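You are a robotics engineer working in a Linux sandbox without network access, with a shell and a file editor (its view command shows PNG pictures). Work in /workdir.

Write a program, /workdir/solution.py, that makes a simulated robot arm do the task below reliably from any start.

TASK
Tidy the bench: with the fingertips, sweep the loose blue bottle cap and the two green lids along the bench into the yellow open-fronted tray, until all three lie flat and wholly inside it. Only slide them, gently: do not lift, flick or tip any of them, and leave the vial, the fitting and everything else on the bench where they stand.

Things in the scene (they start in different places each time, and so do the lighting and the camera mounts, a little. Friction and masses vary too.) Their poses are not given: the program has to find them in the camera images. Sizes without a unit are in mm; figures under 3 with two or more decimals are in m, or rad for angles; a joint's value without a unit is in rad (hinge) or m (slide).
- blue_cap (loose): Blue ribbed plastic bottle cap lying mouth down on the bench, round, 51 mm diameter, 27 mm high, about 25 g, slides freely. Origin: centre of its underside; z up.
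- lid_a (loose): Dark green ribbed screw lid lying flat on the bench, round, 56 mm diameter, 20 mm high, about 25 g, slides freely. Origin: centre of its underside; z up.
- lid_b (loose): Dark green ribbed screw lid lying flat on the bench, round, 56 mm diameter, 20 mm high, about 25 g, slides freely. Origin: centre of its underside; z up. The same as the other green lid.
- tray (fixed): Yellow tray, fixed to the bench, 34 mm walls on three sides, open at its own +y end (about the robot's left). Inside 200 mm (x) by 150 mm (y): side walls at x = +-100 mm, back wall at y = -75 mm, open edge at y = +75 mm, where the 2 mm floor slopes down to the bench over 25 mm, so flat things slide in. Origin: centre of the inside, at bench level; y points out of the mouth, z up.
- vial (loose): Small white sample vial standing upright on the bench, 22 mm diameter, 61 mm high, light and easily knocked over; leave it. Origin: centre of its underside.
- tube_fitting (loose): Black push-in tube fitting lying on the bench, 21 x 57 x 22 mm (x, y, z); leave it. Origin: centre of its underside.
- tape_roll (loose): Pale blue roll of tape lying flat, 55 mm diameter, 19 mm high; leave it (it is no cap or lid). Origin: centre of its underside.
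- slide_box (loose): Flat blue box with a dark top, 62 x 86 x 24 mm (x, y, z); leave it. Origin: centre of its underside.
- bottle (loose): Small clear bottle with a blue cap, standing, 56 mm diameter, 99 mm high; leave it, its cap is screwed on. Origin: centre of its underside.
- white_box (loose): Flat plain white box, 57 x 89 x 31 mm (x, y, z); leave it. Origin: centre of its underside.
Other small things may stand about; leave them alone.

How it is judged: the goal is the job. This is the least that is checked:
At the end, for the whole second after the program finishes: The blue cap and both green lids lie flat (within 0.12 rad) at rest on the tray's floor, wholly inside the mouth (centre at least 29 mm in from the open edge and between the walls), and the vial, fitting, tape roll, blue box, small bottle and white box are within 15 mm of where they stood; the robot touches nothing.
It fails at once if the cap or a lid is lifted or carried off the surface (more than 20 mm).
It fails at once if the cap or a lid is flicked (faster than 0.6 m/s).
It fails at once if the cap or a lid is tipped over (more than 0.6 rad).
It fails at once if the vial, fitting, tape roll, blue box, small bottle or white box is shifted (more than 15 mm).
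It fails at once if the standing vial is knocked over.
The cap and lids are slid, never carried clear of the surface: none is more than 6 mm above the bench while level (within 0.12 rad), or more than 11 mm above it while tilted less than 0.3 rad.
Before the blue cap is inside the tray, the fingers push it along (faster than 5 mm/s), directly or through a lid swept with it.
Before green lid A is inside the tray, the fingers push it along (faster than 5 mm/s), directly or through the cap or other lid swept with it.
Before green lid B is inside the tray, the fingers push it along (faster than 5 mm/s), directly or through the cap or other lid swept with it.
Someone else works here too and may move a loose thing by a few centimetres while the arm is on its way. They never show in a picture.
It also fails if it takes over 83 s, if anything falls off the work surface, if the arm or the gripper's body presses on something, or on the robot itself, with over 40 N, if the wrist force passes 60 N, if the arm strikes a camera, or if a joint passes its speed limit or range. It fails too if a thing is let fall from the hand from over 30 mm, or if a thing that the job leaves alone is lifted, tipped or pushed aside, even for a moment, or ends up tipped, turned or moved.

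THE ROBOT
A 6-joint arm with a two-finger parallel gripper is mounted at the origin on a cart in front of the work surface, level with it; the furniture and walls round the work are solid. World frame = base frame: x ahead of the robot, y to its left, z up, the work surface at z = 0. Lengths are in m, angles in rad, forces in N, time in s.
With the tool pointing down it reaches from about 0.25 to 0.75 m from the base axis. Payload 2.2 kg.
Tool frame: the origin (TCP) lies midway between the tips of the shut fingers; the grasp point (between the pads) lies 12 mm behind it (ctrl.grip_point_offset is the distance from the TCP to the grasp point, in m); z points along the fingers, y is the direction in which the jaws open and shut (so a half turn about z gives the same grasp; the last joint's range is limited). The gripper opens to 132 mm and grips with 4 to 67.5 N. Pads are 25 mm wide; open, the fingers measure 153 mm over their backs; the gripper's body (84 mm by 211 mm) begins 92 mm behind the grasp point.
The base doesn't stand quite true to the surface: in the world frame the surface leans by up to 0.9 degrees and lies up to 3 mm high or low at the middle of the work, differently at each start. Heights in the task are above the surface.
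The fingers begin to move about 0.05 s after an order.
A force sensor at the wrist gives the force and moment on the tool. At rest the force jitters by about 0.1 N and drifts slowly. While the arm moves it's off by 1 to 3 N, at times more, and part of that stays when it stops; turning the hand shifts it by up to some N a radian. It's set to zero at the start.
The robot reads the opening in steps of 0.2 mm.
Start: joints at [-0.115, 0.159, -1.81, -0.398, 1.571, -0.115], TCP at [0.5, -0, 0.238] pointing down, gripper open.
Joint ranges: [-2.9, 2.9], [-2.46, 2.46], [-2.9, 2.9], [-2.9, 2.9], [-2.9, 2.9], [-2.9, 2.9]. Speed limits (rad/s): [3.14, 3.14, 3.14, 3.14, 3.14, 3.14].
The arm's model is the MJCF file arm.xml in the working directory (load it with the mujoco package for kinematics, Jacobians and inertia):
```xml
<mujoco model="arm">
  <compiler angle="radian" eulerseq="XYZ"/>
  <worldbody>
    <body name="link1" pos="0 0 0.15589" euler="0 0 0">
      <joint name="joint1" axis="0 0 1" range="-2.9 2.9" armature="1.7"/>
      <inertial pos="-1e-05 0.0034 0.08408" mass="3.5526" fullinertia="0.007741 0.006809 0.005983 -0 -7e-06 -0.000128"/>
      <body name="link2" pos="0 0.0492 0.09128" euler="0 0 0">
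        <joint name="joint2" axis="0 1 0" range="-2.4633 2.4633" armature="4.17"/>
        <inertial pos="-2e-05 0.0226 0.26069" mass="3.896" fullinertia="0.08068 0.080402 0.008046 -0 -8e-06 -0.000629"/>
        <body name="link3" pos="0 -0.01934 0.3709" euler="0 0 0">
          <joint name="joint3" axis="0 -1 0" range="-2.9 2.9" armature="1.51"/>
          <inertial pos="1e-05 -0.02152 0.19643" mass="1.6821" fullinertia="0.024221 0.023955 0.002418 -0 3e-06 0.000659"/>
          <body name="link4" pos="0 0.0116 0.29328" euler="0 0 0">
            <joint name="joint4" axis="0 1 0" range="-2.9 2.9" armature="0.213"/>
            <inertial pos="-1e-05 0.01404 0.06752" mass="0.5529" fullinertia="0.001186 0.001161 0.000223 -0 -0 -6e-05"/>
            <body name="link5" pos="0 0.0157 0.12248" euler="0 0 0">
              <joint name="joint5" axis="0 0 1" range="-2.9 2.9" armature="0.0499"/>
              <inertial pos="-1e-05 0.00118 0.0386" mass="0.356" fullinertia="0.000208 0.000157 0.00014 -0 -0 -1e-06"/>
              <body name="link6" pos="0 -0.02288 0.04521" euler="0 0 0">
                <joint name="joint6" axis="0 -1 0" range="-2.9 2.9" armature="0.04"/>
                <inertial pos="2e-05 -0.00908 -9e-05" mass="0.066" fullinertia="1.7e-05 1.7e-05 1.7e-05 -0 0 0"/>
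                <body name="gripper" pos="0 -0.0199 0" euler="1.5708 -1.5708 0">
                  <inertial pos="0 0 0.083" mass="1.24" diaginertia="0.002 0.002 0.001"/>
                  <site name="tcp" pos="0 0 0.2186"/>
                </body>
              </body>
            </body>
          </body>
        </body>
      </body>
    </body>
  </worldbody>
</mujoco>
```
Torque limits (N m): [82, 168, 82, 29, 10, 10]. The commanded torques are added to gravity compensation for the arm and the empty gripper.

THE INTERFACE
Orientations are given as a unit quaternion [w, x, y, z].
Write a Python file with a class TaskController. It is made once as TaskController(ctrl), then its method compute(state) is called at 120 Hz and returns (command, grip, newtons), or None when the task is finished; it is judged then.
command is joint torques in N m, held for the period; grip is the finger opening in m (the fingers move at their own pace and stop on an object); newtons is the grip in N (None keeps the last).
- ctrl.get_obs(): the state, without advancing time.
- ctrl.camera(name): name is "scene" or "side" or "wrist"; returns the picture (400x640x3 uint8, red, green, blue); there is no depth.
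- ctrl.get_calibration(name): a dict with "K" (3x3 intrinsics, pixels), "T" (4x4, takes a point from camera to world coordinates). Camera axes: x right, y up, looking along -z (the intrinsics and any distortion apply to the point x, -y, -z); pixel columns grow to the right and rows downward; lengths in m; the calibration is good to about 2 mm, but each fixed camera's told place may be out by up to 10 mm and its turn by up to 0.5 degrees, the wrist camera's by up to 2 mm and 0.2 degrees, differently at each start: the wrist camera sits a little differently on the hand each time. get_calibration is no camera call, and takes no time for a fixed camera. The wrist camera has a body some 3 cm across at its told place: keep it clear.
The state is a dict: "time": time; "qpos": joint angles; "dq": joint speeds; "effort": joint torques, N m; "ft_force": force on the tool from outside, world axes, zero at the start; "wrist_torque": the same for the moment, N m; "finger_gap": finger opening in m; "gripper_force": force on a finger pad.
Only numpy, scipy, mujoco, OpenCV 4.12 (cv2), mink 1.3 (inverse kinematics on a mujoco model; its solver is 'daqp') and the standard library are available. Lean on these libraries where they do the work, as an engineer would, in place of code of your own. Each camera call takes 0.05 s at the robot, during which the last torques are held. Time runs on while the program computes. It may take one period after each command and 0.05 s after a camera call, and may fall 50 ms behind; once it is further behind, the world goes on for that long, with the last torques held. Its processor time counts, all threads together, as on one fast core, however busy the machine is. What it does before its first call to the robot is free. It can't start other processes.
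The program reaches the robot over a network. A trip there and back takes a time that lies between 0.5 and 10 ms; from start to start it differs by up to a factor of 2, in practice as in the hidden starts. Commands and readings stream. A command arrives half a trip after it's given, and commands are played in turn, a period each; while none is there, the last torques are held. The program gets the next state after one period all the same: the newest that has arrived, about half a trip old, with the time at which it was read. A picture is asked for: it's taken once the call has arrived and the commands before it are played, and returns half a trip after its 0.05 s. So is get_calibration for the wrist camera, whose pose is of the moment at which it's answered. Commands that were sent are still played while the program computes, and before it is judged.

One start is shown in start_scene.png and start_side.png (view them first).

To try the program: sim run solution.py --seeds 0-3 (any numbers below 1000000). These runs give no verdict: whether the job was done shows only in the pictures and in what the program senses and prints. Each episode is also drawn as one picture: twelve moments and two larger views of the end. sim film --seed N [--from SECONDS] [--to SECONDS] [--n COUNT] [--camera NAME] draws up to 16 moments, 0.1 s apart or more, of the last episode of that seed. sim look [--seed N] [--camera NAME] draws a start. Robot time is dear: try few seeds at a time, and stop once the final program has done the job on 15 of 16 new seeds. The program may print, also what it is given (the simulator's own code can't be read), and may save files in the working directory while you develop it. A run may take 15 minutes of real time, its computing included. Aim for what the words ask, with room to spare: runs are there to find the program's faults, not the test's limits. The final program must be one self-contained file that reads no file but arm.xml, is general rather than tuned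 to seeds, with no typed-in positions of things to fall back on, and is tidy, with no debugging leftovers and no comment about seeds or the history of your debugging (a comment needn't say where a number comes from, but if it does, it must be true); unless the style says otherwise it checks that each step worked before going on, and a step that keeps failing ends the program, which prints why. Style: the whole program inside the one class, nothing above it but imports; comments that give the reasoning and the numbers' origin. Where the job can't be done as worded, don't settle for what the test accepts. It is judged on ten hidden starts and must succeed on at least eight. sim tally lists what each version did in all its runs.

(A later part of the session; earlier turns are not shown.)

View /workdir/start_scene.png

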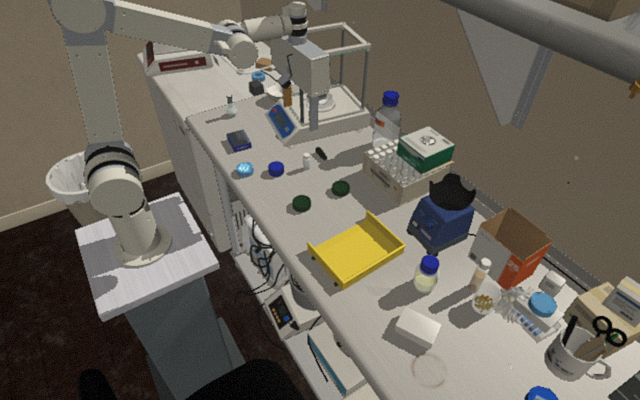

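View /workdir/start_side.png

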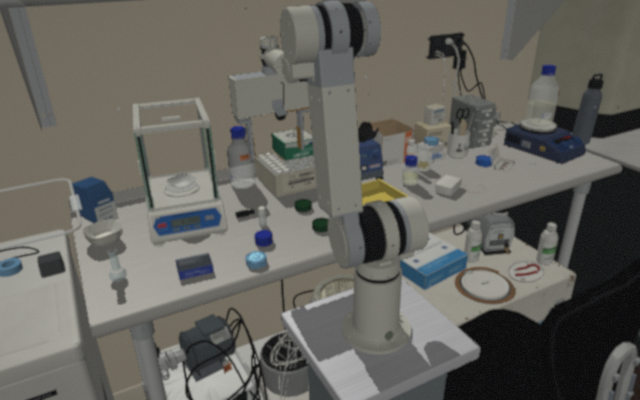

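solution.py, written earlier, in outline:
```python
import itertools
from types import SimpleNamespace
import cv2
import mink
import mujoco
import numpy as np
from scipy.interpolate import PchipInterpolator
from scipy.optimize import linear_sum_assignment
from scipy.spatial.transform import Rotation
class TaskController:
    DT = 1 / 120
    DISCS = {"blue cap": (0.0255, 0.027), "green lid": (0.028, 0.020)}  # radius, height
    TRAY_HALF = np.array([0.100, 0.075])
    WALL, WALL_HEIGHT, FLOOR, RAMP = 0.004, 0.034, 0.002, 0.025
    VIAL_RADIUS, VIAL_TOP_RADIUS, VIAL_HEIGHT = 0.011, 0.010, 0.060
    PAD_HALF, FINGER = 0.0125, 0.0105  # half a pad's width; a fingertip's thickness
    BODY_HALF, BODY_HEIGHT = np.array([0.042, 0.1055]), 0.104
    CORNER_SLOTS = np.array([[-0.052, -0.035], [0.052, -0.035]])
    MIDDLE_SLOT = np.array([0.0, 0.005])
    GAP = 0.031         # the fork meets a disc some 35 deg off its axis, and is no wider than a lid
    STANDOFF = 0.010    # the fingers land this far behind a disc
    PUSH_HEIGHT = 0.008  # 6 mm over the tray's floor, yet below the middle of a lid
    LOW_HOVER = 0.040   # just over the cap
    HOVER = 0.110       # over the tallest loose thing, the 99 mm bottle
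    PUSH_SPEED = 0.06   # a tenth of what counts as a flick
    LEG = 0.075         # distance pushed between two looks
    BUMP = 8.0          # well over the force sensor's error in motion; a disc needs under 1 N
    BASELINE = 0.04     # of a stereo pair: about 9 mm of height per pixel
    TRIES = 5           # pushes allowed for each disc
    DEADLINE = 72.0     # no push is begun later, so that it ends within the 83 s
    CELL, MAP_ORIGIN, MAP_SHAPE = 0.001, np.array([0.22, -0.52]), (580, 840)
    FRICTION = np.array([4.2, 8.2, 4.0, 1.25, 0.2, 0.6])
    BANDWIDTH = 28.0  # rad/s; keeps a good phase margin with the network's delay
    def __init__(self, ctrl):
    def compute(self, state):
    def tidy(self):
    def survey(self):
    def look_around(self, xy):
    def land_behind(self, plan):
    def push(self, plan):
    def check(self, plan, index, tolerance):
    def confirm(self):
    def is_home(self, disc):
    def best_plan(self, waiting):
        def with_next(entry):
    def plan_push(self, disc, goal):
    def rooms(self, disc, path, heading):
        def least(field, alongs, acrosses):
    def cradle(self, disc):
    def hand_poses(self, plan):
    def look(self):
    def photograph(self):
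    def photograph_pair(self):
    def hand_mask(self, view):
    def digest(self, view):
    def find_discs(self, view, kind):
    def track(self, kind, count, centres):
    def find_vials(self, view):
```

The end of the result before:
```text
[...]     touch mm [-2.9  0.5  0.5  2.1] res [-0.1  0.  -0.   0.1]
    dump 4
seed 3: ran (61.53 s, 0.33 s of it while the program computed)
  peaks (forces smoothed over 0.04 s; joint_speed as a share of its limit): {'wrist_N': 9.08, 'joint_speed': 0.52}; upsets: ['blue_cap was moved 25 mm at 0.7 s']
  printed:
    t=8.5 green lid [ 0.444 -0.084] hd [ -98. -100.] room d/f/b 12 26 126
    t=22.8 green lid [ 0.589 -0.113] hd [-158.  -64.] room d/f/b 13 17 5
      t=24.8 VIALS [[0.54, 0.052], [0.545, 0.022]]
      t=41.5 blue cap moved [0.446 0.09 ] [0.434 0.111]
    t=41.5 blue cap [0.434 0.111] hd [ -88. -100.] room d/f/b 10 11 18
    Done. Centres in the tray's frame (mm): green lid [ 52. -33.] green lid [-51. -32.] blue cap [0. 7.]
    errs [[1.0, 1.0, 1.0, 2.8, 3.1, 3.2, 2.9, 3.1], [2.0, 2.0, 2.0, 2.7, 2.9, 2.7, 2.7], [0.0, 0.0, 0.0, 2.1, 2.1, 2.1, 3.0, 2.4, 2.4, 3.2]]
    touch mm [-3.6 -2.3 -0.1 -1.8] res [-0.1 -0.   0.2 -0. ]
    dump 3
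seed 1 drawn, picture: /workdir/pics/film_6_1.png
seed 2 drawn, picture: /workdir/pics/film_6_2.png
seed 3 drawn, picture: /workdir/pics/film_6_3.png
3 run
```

```bash
cd /workdir; for k in 2 3 4; do python sh.py $k; done; python -c "
import cv2,numpy as np
cv2.imwrite('w.png',np.hstack([cv2.imread(f'map{k}.png')[:,100:] for k in (2,4,3)]))"
```

View /workdir/w.png

View /workdir/m.png

View /workdir/pics/film_6_1.png

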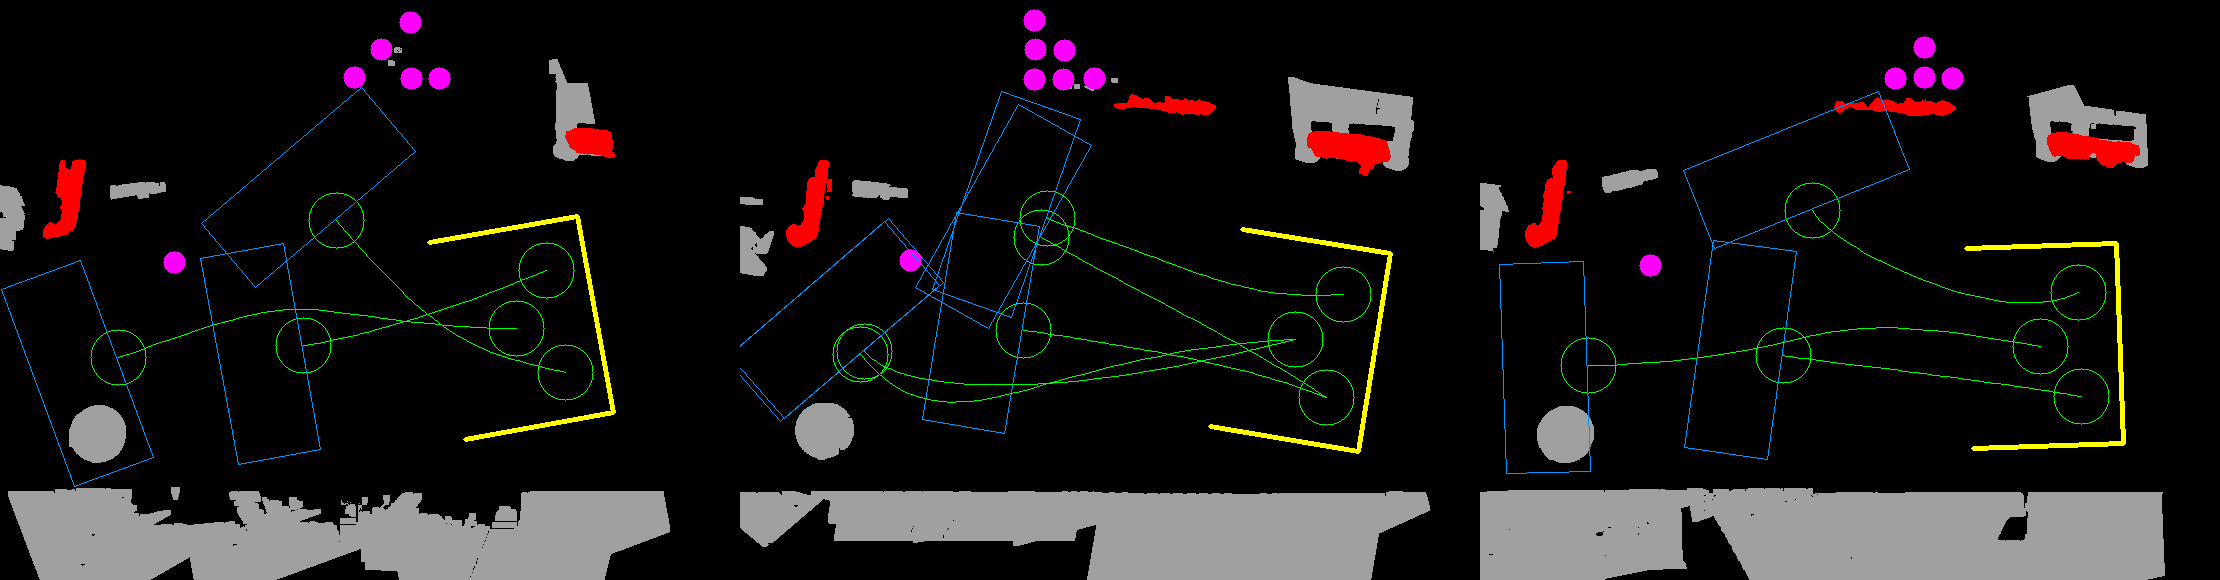

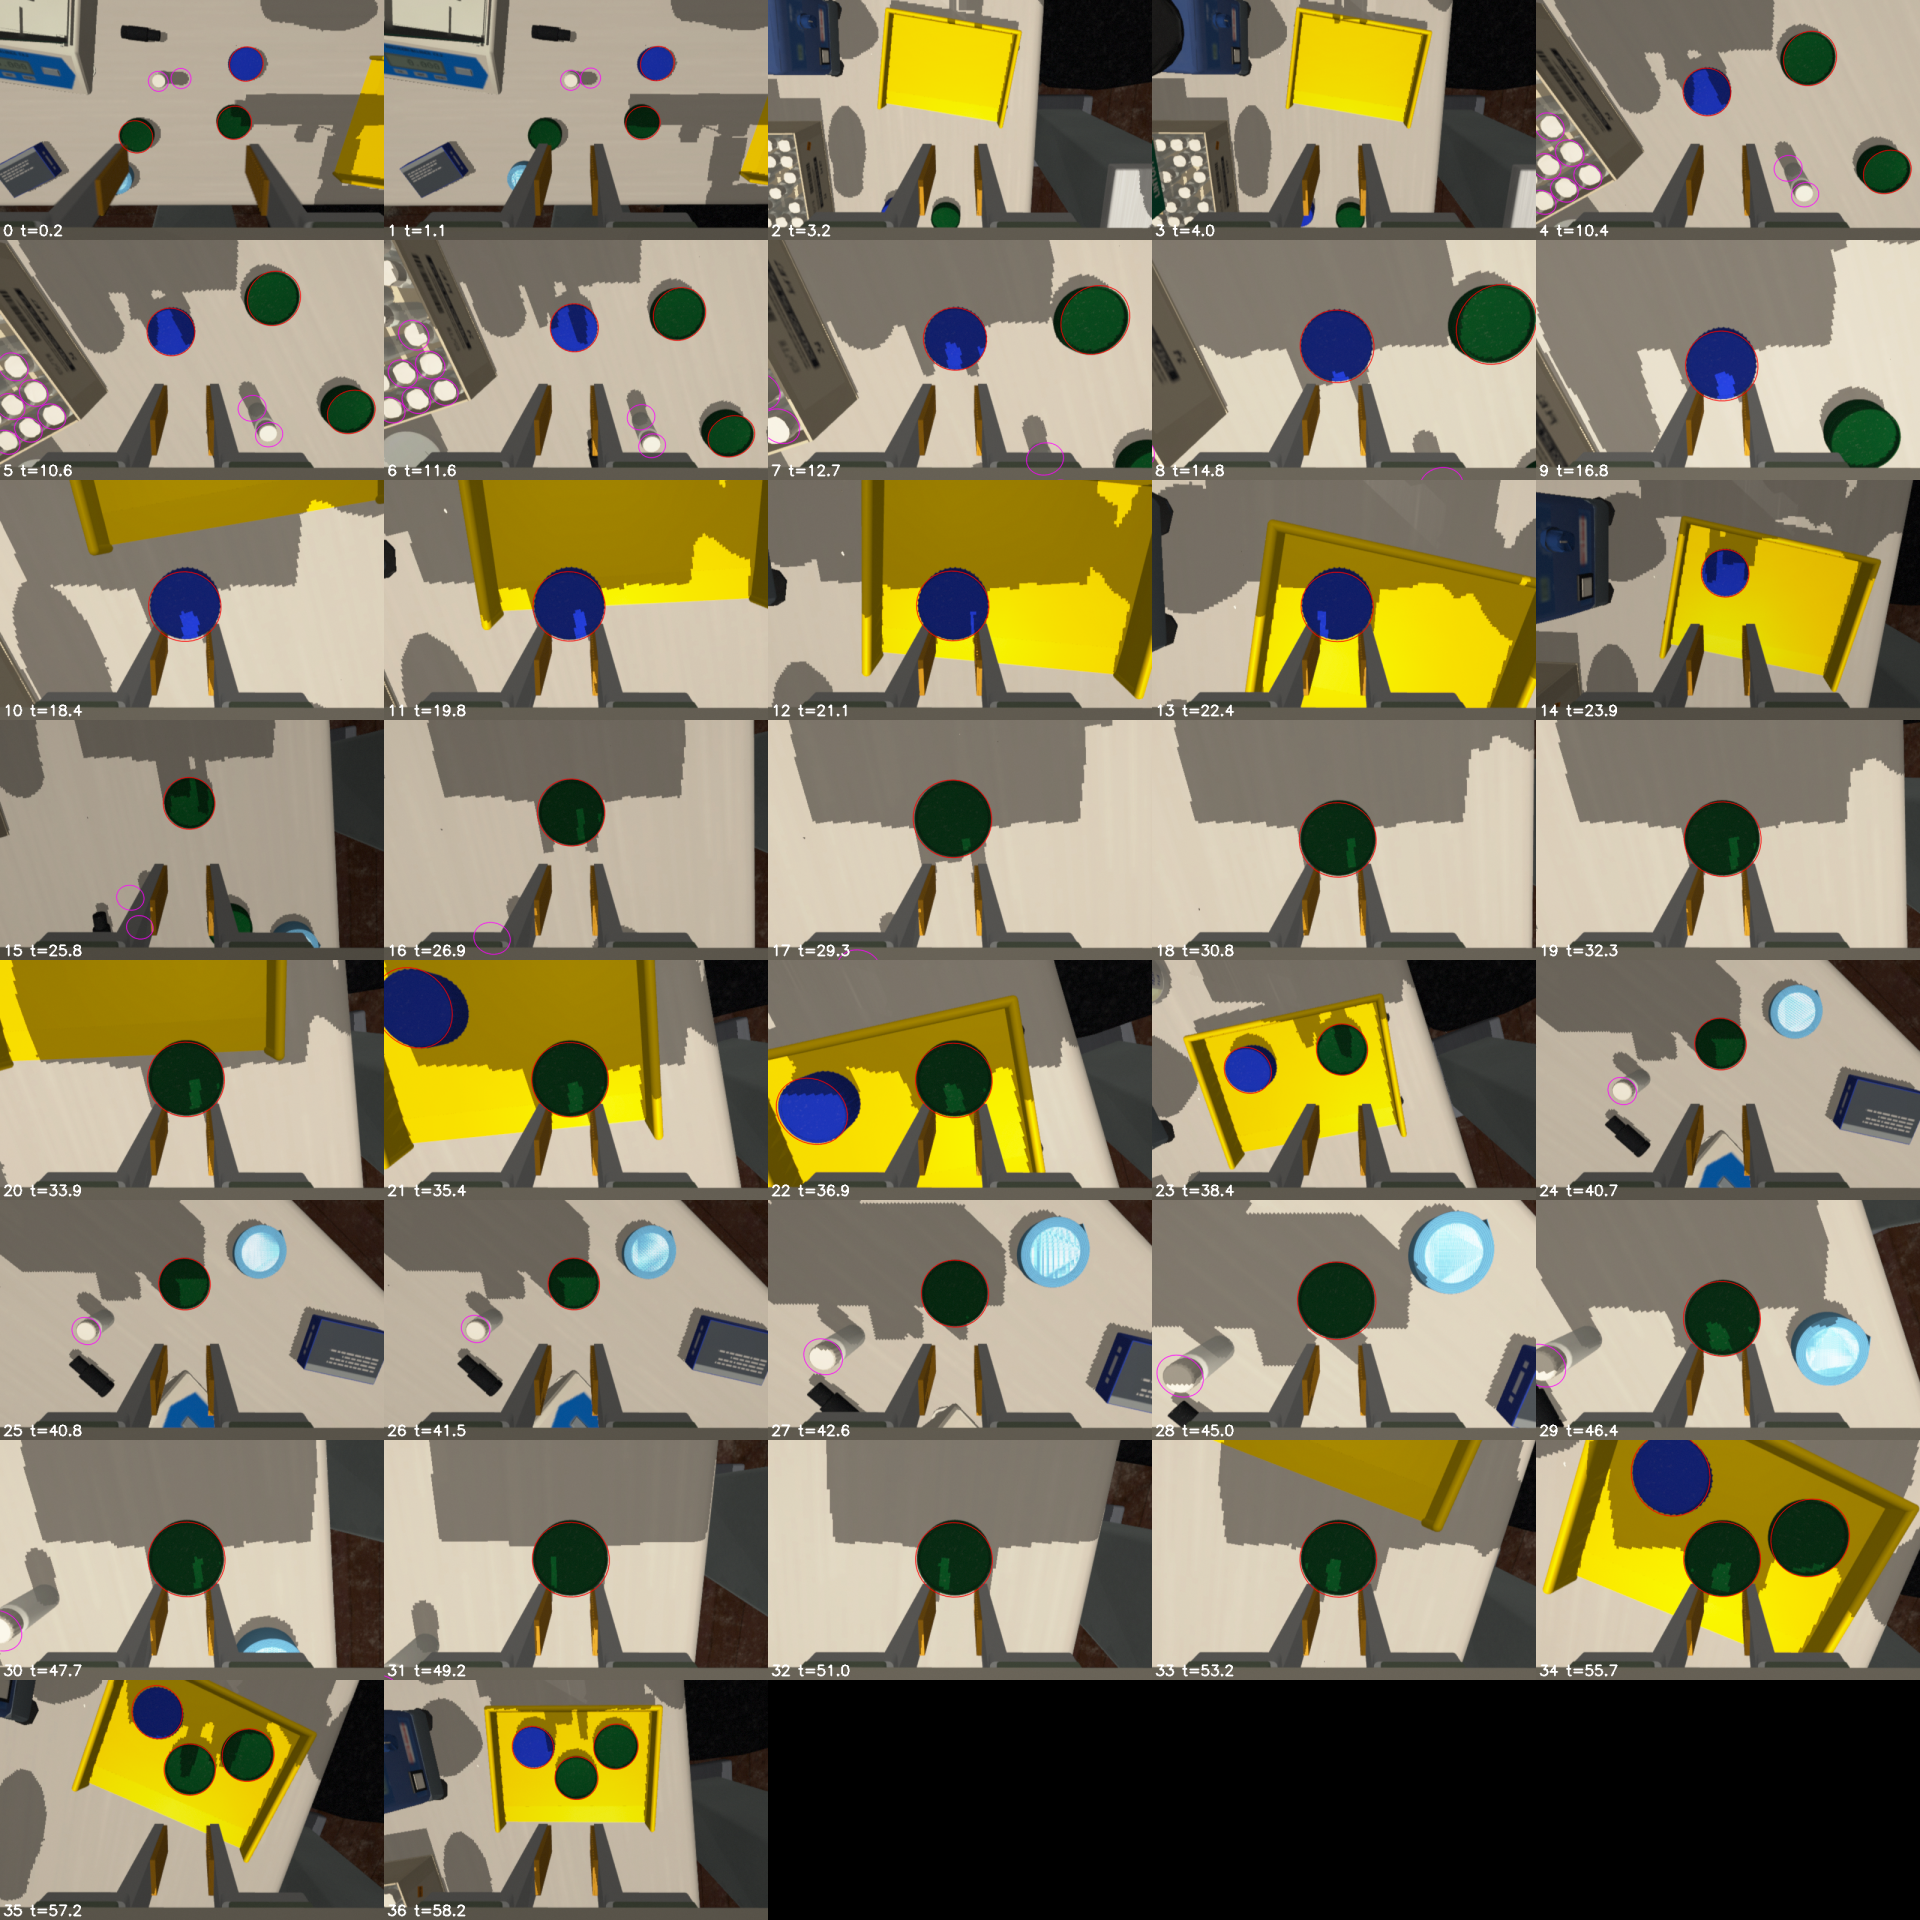

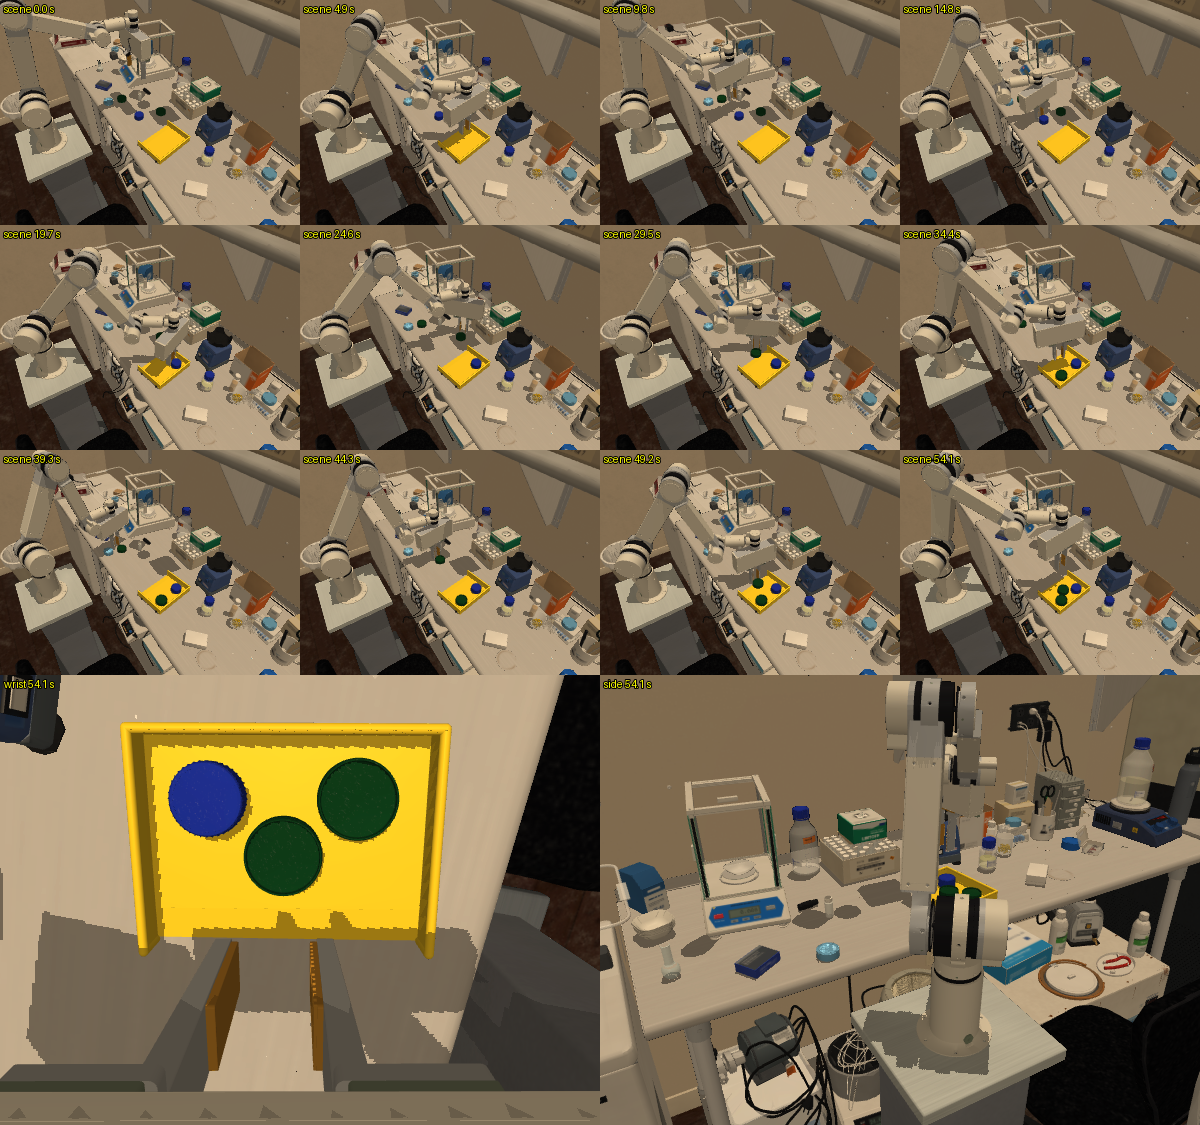

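```bash
cd /workdir; cat > t3.py <<'E'
import pickle,cv2,numpy as np,sys,copy
from solution import TaskController as T
class C:
    def get_obs(s): return dict(qpos=[-0.115,0.159,-1.81,-0.398,1.571,-0.115],dq=np.zeros(6),finger_gap=.132,time=0,ft_force=np.zeros(3))
    def get_calibration(s,n): return dict(K=s.v.K,T=s.v.T)
    def camera(s,n): return s.v.image
def run(g):
    try:
        while 1: next(g)
    except StopIteration as e: return e.value
c=C();t=T(c)
def redo(v):
    t.state=dict(t.state,qpos=v.q,finger_gap=v.gap);t.restart_servo();c.v=v;return run(t.photograph())
if __name__=='__main__':
  VV=[]
  for k in (2,3,4):
    D=pickle.load(open(f'data/r{k}.pkl','rb'));VV+=[(k,D['plane'],v) for v in D['V']]
  for i in range(9,31):
    v=copy.copy(VV[0][2]);v.image=cv2.imread(f'pics/look_{i}.png')[...,::-1].copy();v.gap=.132;VV.append((100+i,np.zeros(3),v))
  for k,pl,v0 in VV:
    v=redo(v0);t.plane=pl;t.vials=[];t.find_vials(v)
    g=t.rectify(v,cv2.GaussianBlur(np.float32(v.image).sum(2),(0,0),.8),.06)
    for xy in t.vials:
        if xy[0]>.68: continue
        j,i=t.cells(xy);w=g[i-16:i+17,j-16:j+17];r=np.hypot(*np.mgrid[-16:17,-16:17])
        ring=w[(r>11)&(r<15)];print(k,round(v0.t,1),xy.round(3),(np.median(w[r<7])/np.percentile(ring[ring>0],[10,25,50])).round(2))
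  D=pickle.load(open('data/r2.pkl','rb'));v=[v for v in D['V'] if v.t<34.9][-1]
  m=np.unpackbits(v.map).reshape(580,840)*255;cv2.circle(m,t.cells(np.array([.442,.101])).tolist(),28,128);cv2.imwrite('w.png',m[::-1,::-1])
E
python t3.py
```

View /workdir/w.png

```text
2 0.2 [0.537 0.044] [1.26 1.23 1.09]
2 1.1 [0.539 0.047] [1.25 1.24 0.99]
2 9.7 [0.538 0.045] [1.3  1.28 1.28]
2 22.8 [0.539 0.043] [1.28 1.25 1.24]
2 42.5 [0.537 0.045] [1.3  1.29 1.28]
3 0.2 [0.542 0.053] [1.3  1.29 1.27]
3 1.1 [0.543 0.053] [1.3  1.29 1.27]
3 24.8 [0.542 0.052] [2.02 1.4  1.17]
3 24.8 [0.545 0.021] [0.79 0.59 0.56]
3 40.5 [0.541 0.053] [1.81 1.79 1.76]
3 41.5 [0.539 0.054] [1.73 1.4  1.12]
3 43.2 [0.539 0.053] [1.56 1.24 1.15]
3 44.3 [0.539 0.055] [2.03 1.9  1.19]
3 48.7 [0.534 0.049] [0.99 0.9  0.64]
4 0.2 [0.54  0.046] [2.34 1.68 1.3 ]
4 0.2 [0.544 0.015] [1.   0.66 0.56]
4 1.1 [0.541 0.047] [2.33 1.96 1.29]
4 1.1 [0.544 0.019] [1.   0.71 0.56]
4 10.4 [0.543 0.047] [2.5  1.6  1.27]
4 10.6 [0.543 0.047] [2.5  1.6  1.28]
4 40.7 [0.541 0.049] [2.13 1.39 1.27]
4 40.8 [0.54  0.049] [1.88 1.32 1.27]
4 41.5 [0.54  0.048] [1.92 1.34 1.27]
4 42.6 [0.54  0.049] [2.2  1.57 1.23]
4 45.0 [0.539 0.049] [1.46 1.28 0.73]
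109 0.2 [0.539 0.046] [1.88 1.6  1.3 ]
110 0.2 [0.537 0.045] [1.26 1.25 1.09]
111 0.2 [0.541 0.047] [2.27 1.72 1.3 ]
112 0.2 [0.541 0.052] [1.3  1.29 1.28]
113 0.2 [0.545 0.042] [2.06 1.6  1.22]
114 0.2 [0.543 0.05 ] [1.8  1.53 1.34]
115 0.2 [0.536 0.057] [1.81 1.63 1.24]
116 0.2 [0.541 0.06 ] [1.39 1.18 1.16]
117 0.2 [0.545 0.051] [1.77 1.5  1.13]
118 0.2 [0.544 0.044] [1.81 1.68 1.27]
119 0.2 [0.538 0.058] [1.3  1.3  1.28]
120 0.2 [0.543 0.05 ] [2.02 1.61 1.27]
121 0.2 [0.544 0.045] [2.   1.98 1.94]
122 0.2 [0.546 0.046] [1.53 1.33 1.28]
123 0.2 [0.545 0.044] [1.26 1.24 1.03]
125 0.2 [0.537 0.047] [1.25 1.25 1.18]
127 0.2 [0.542 0.051] [1.29 1.28 1.21]
128 0.2 [0.541 0.052] [1.32 1.29 1.28]
129 0.2 [0.536 0.044] [2.1  1.88 1.25]
130 0.2 [0.539 0.058] [2.09 1.93 1.54]
```

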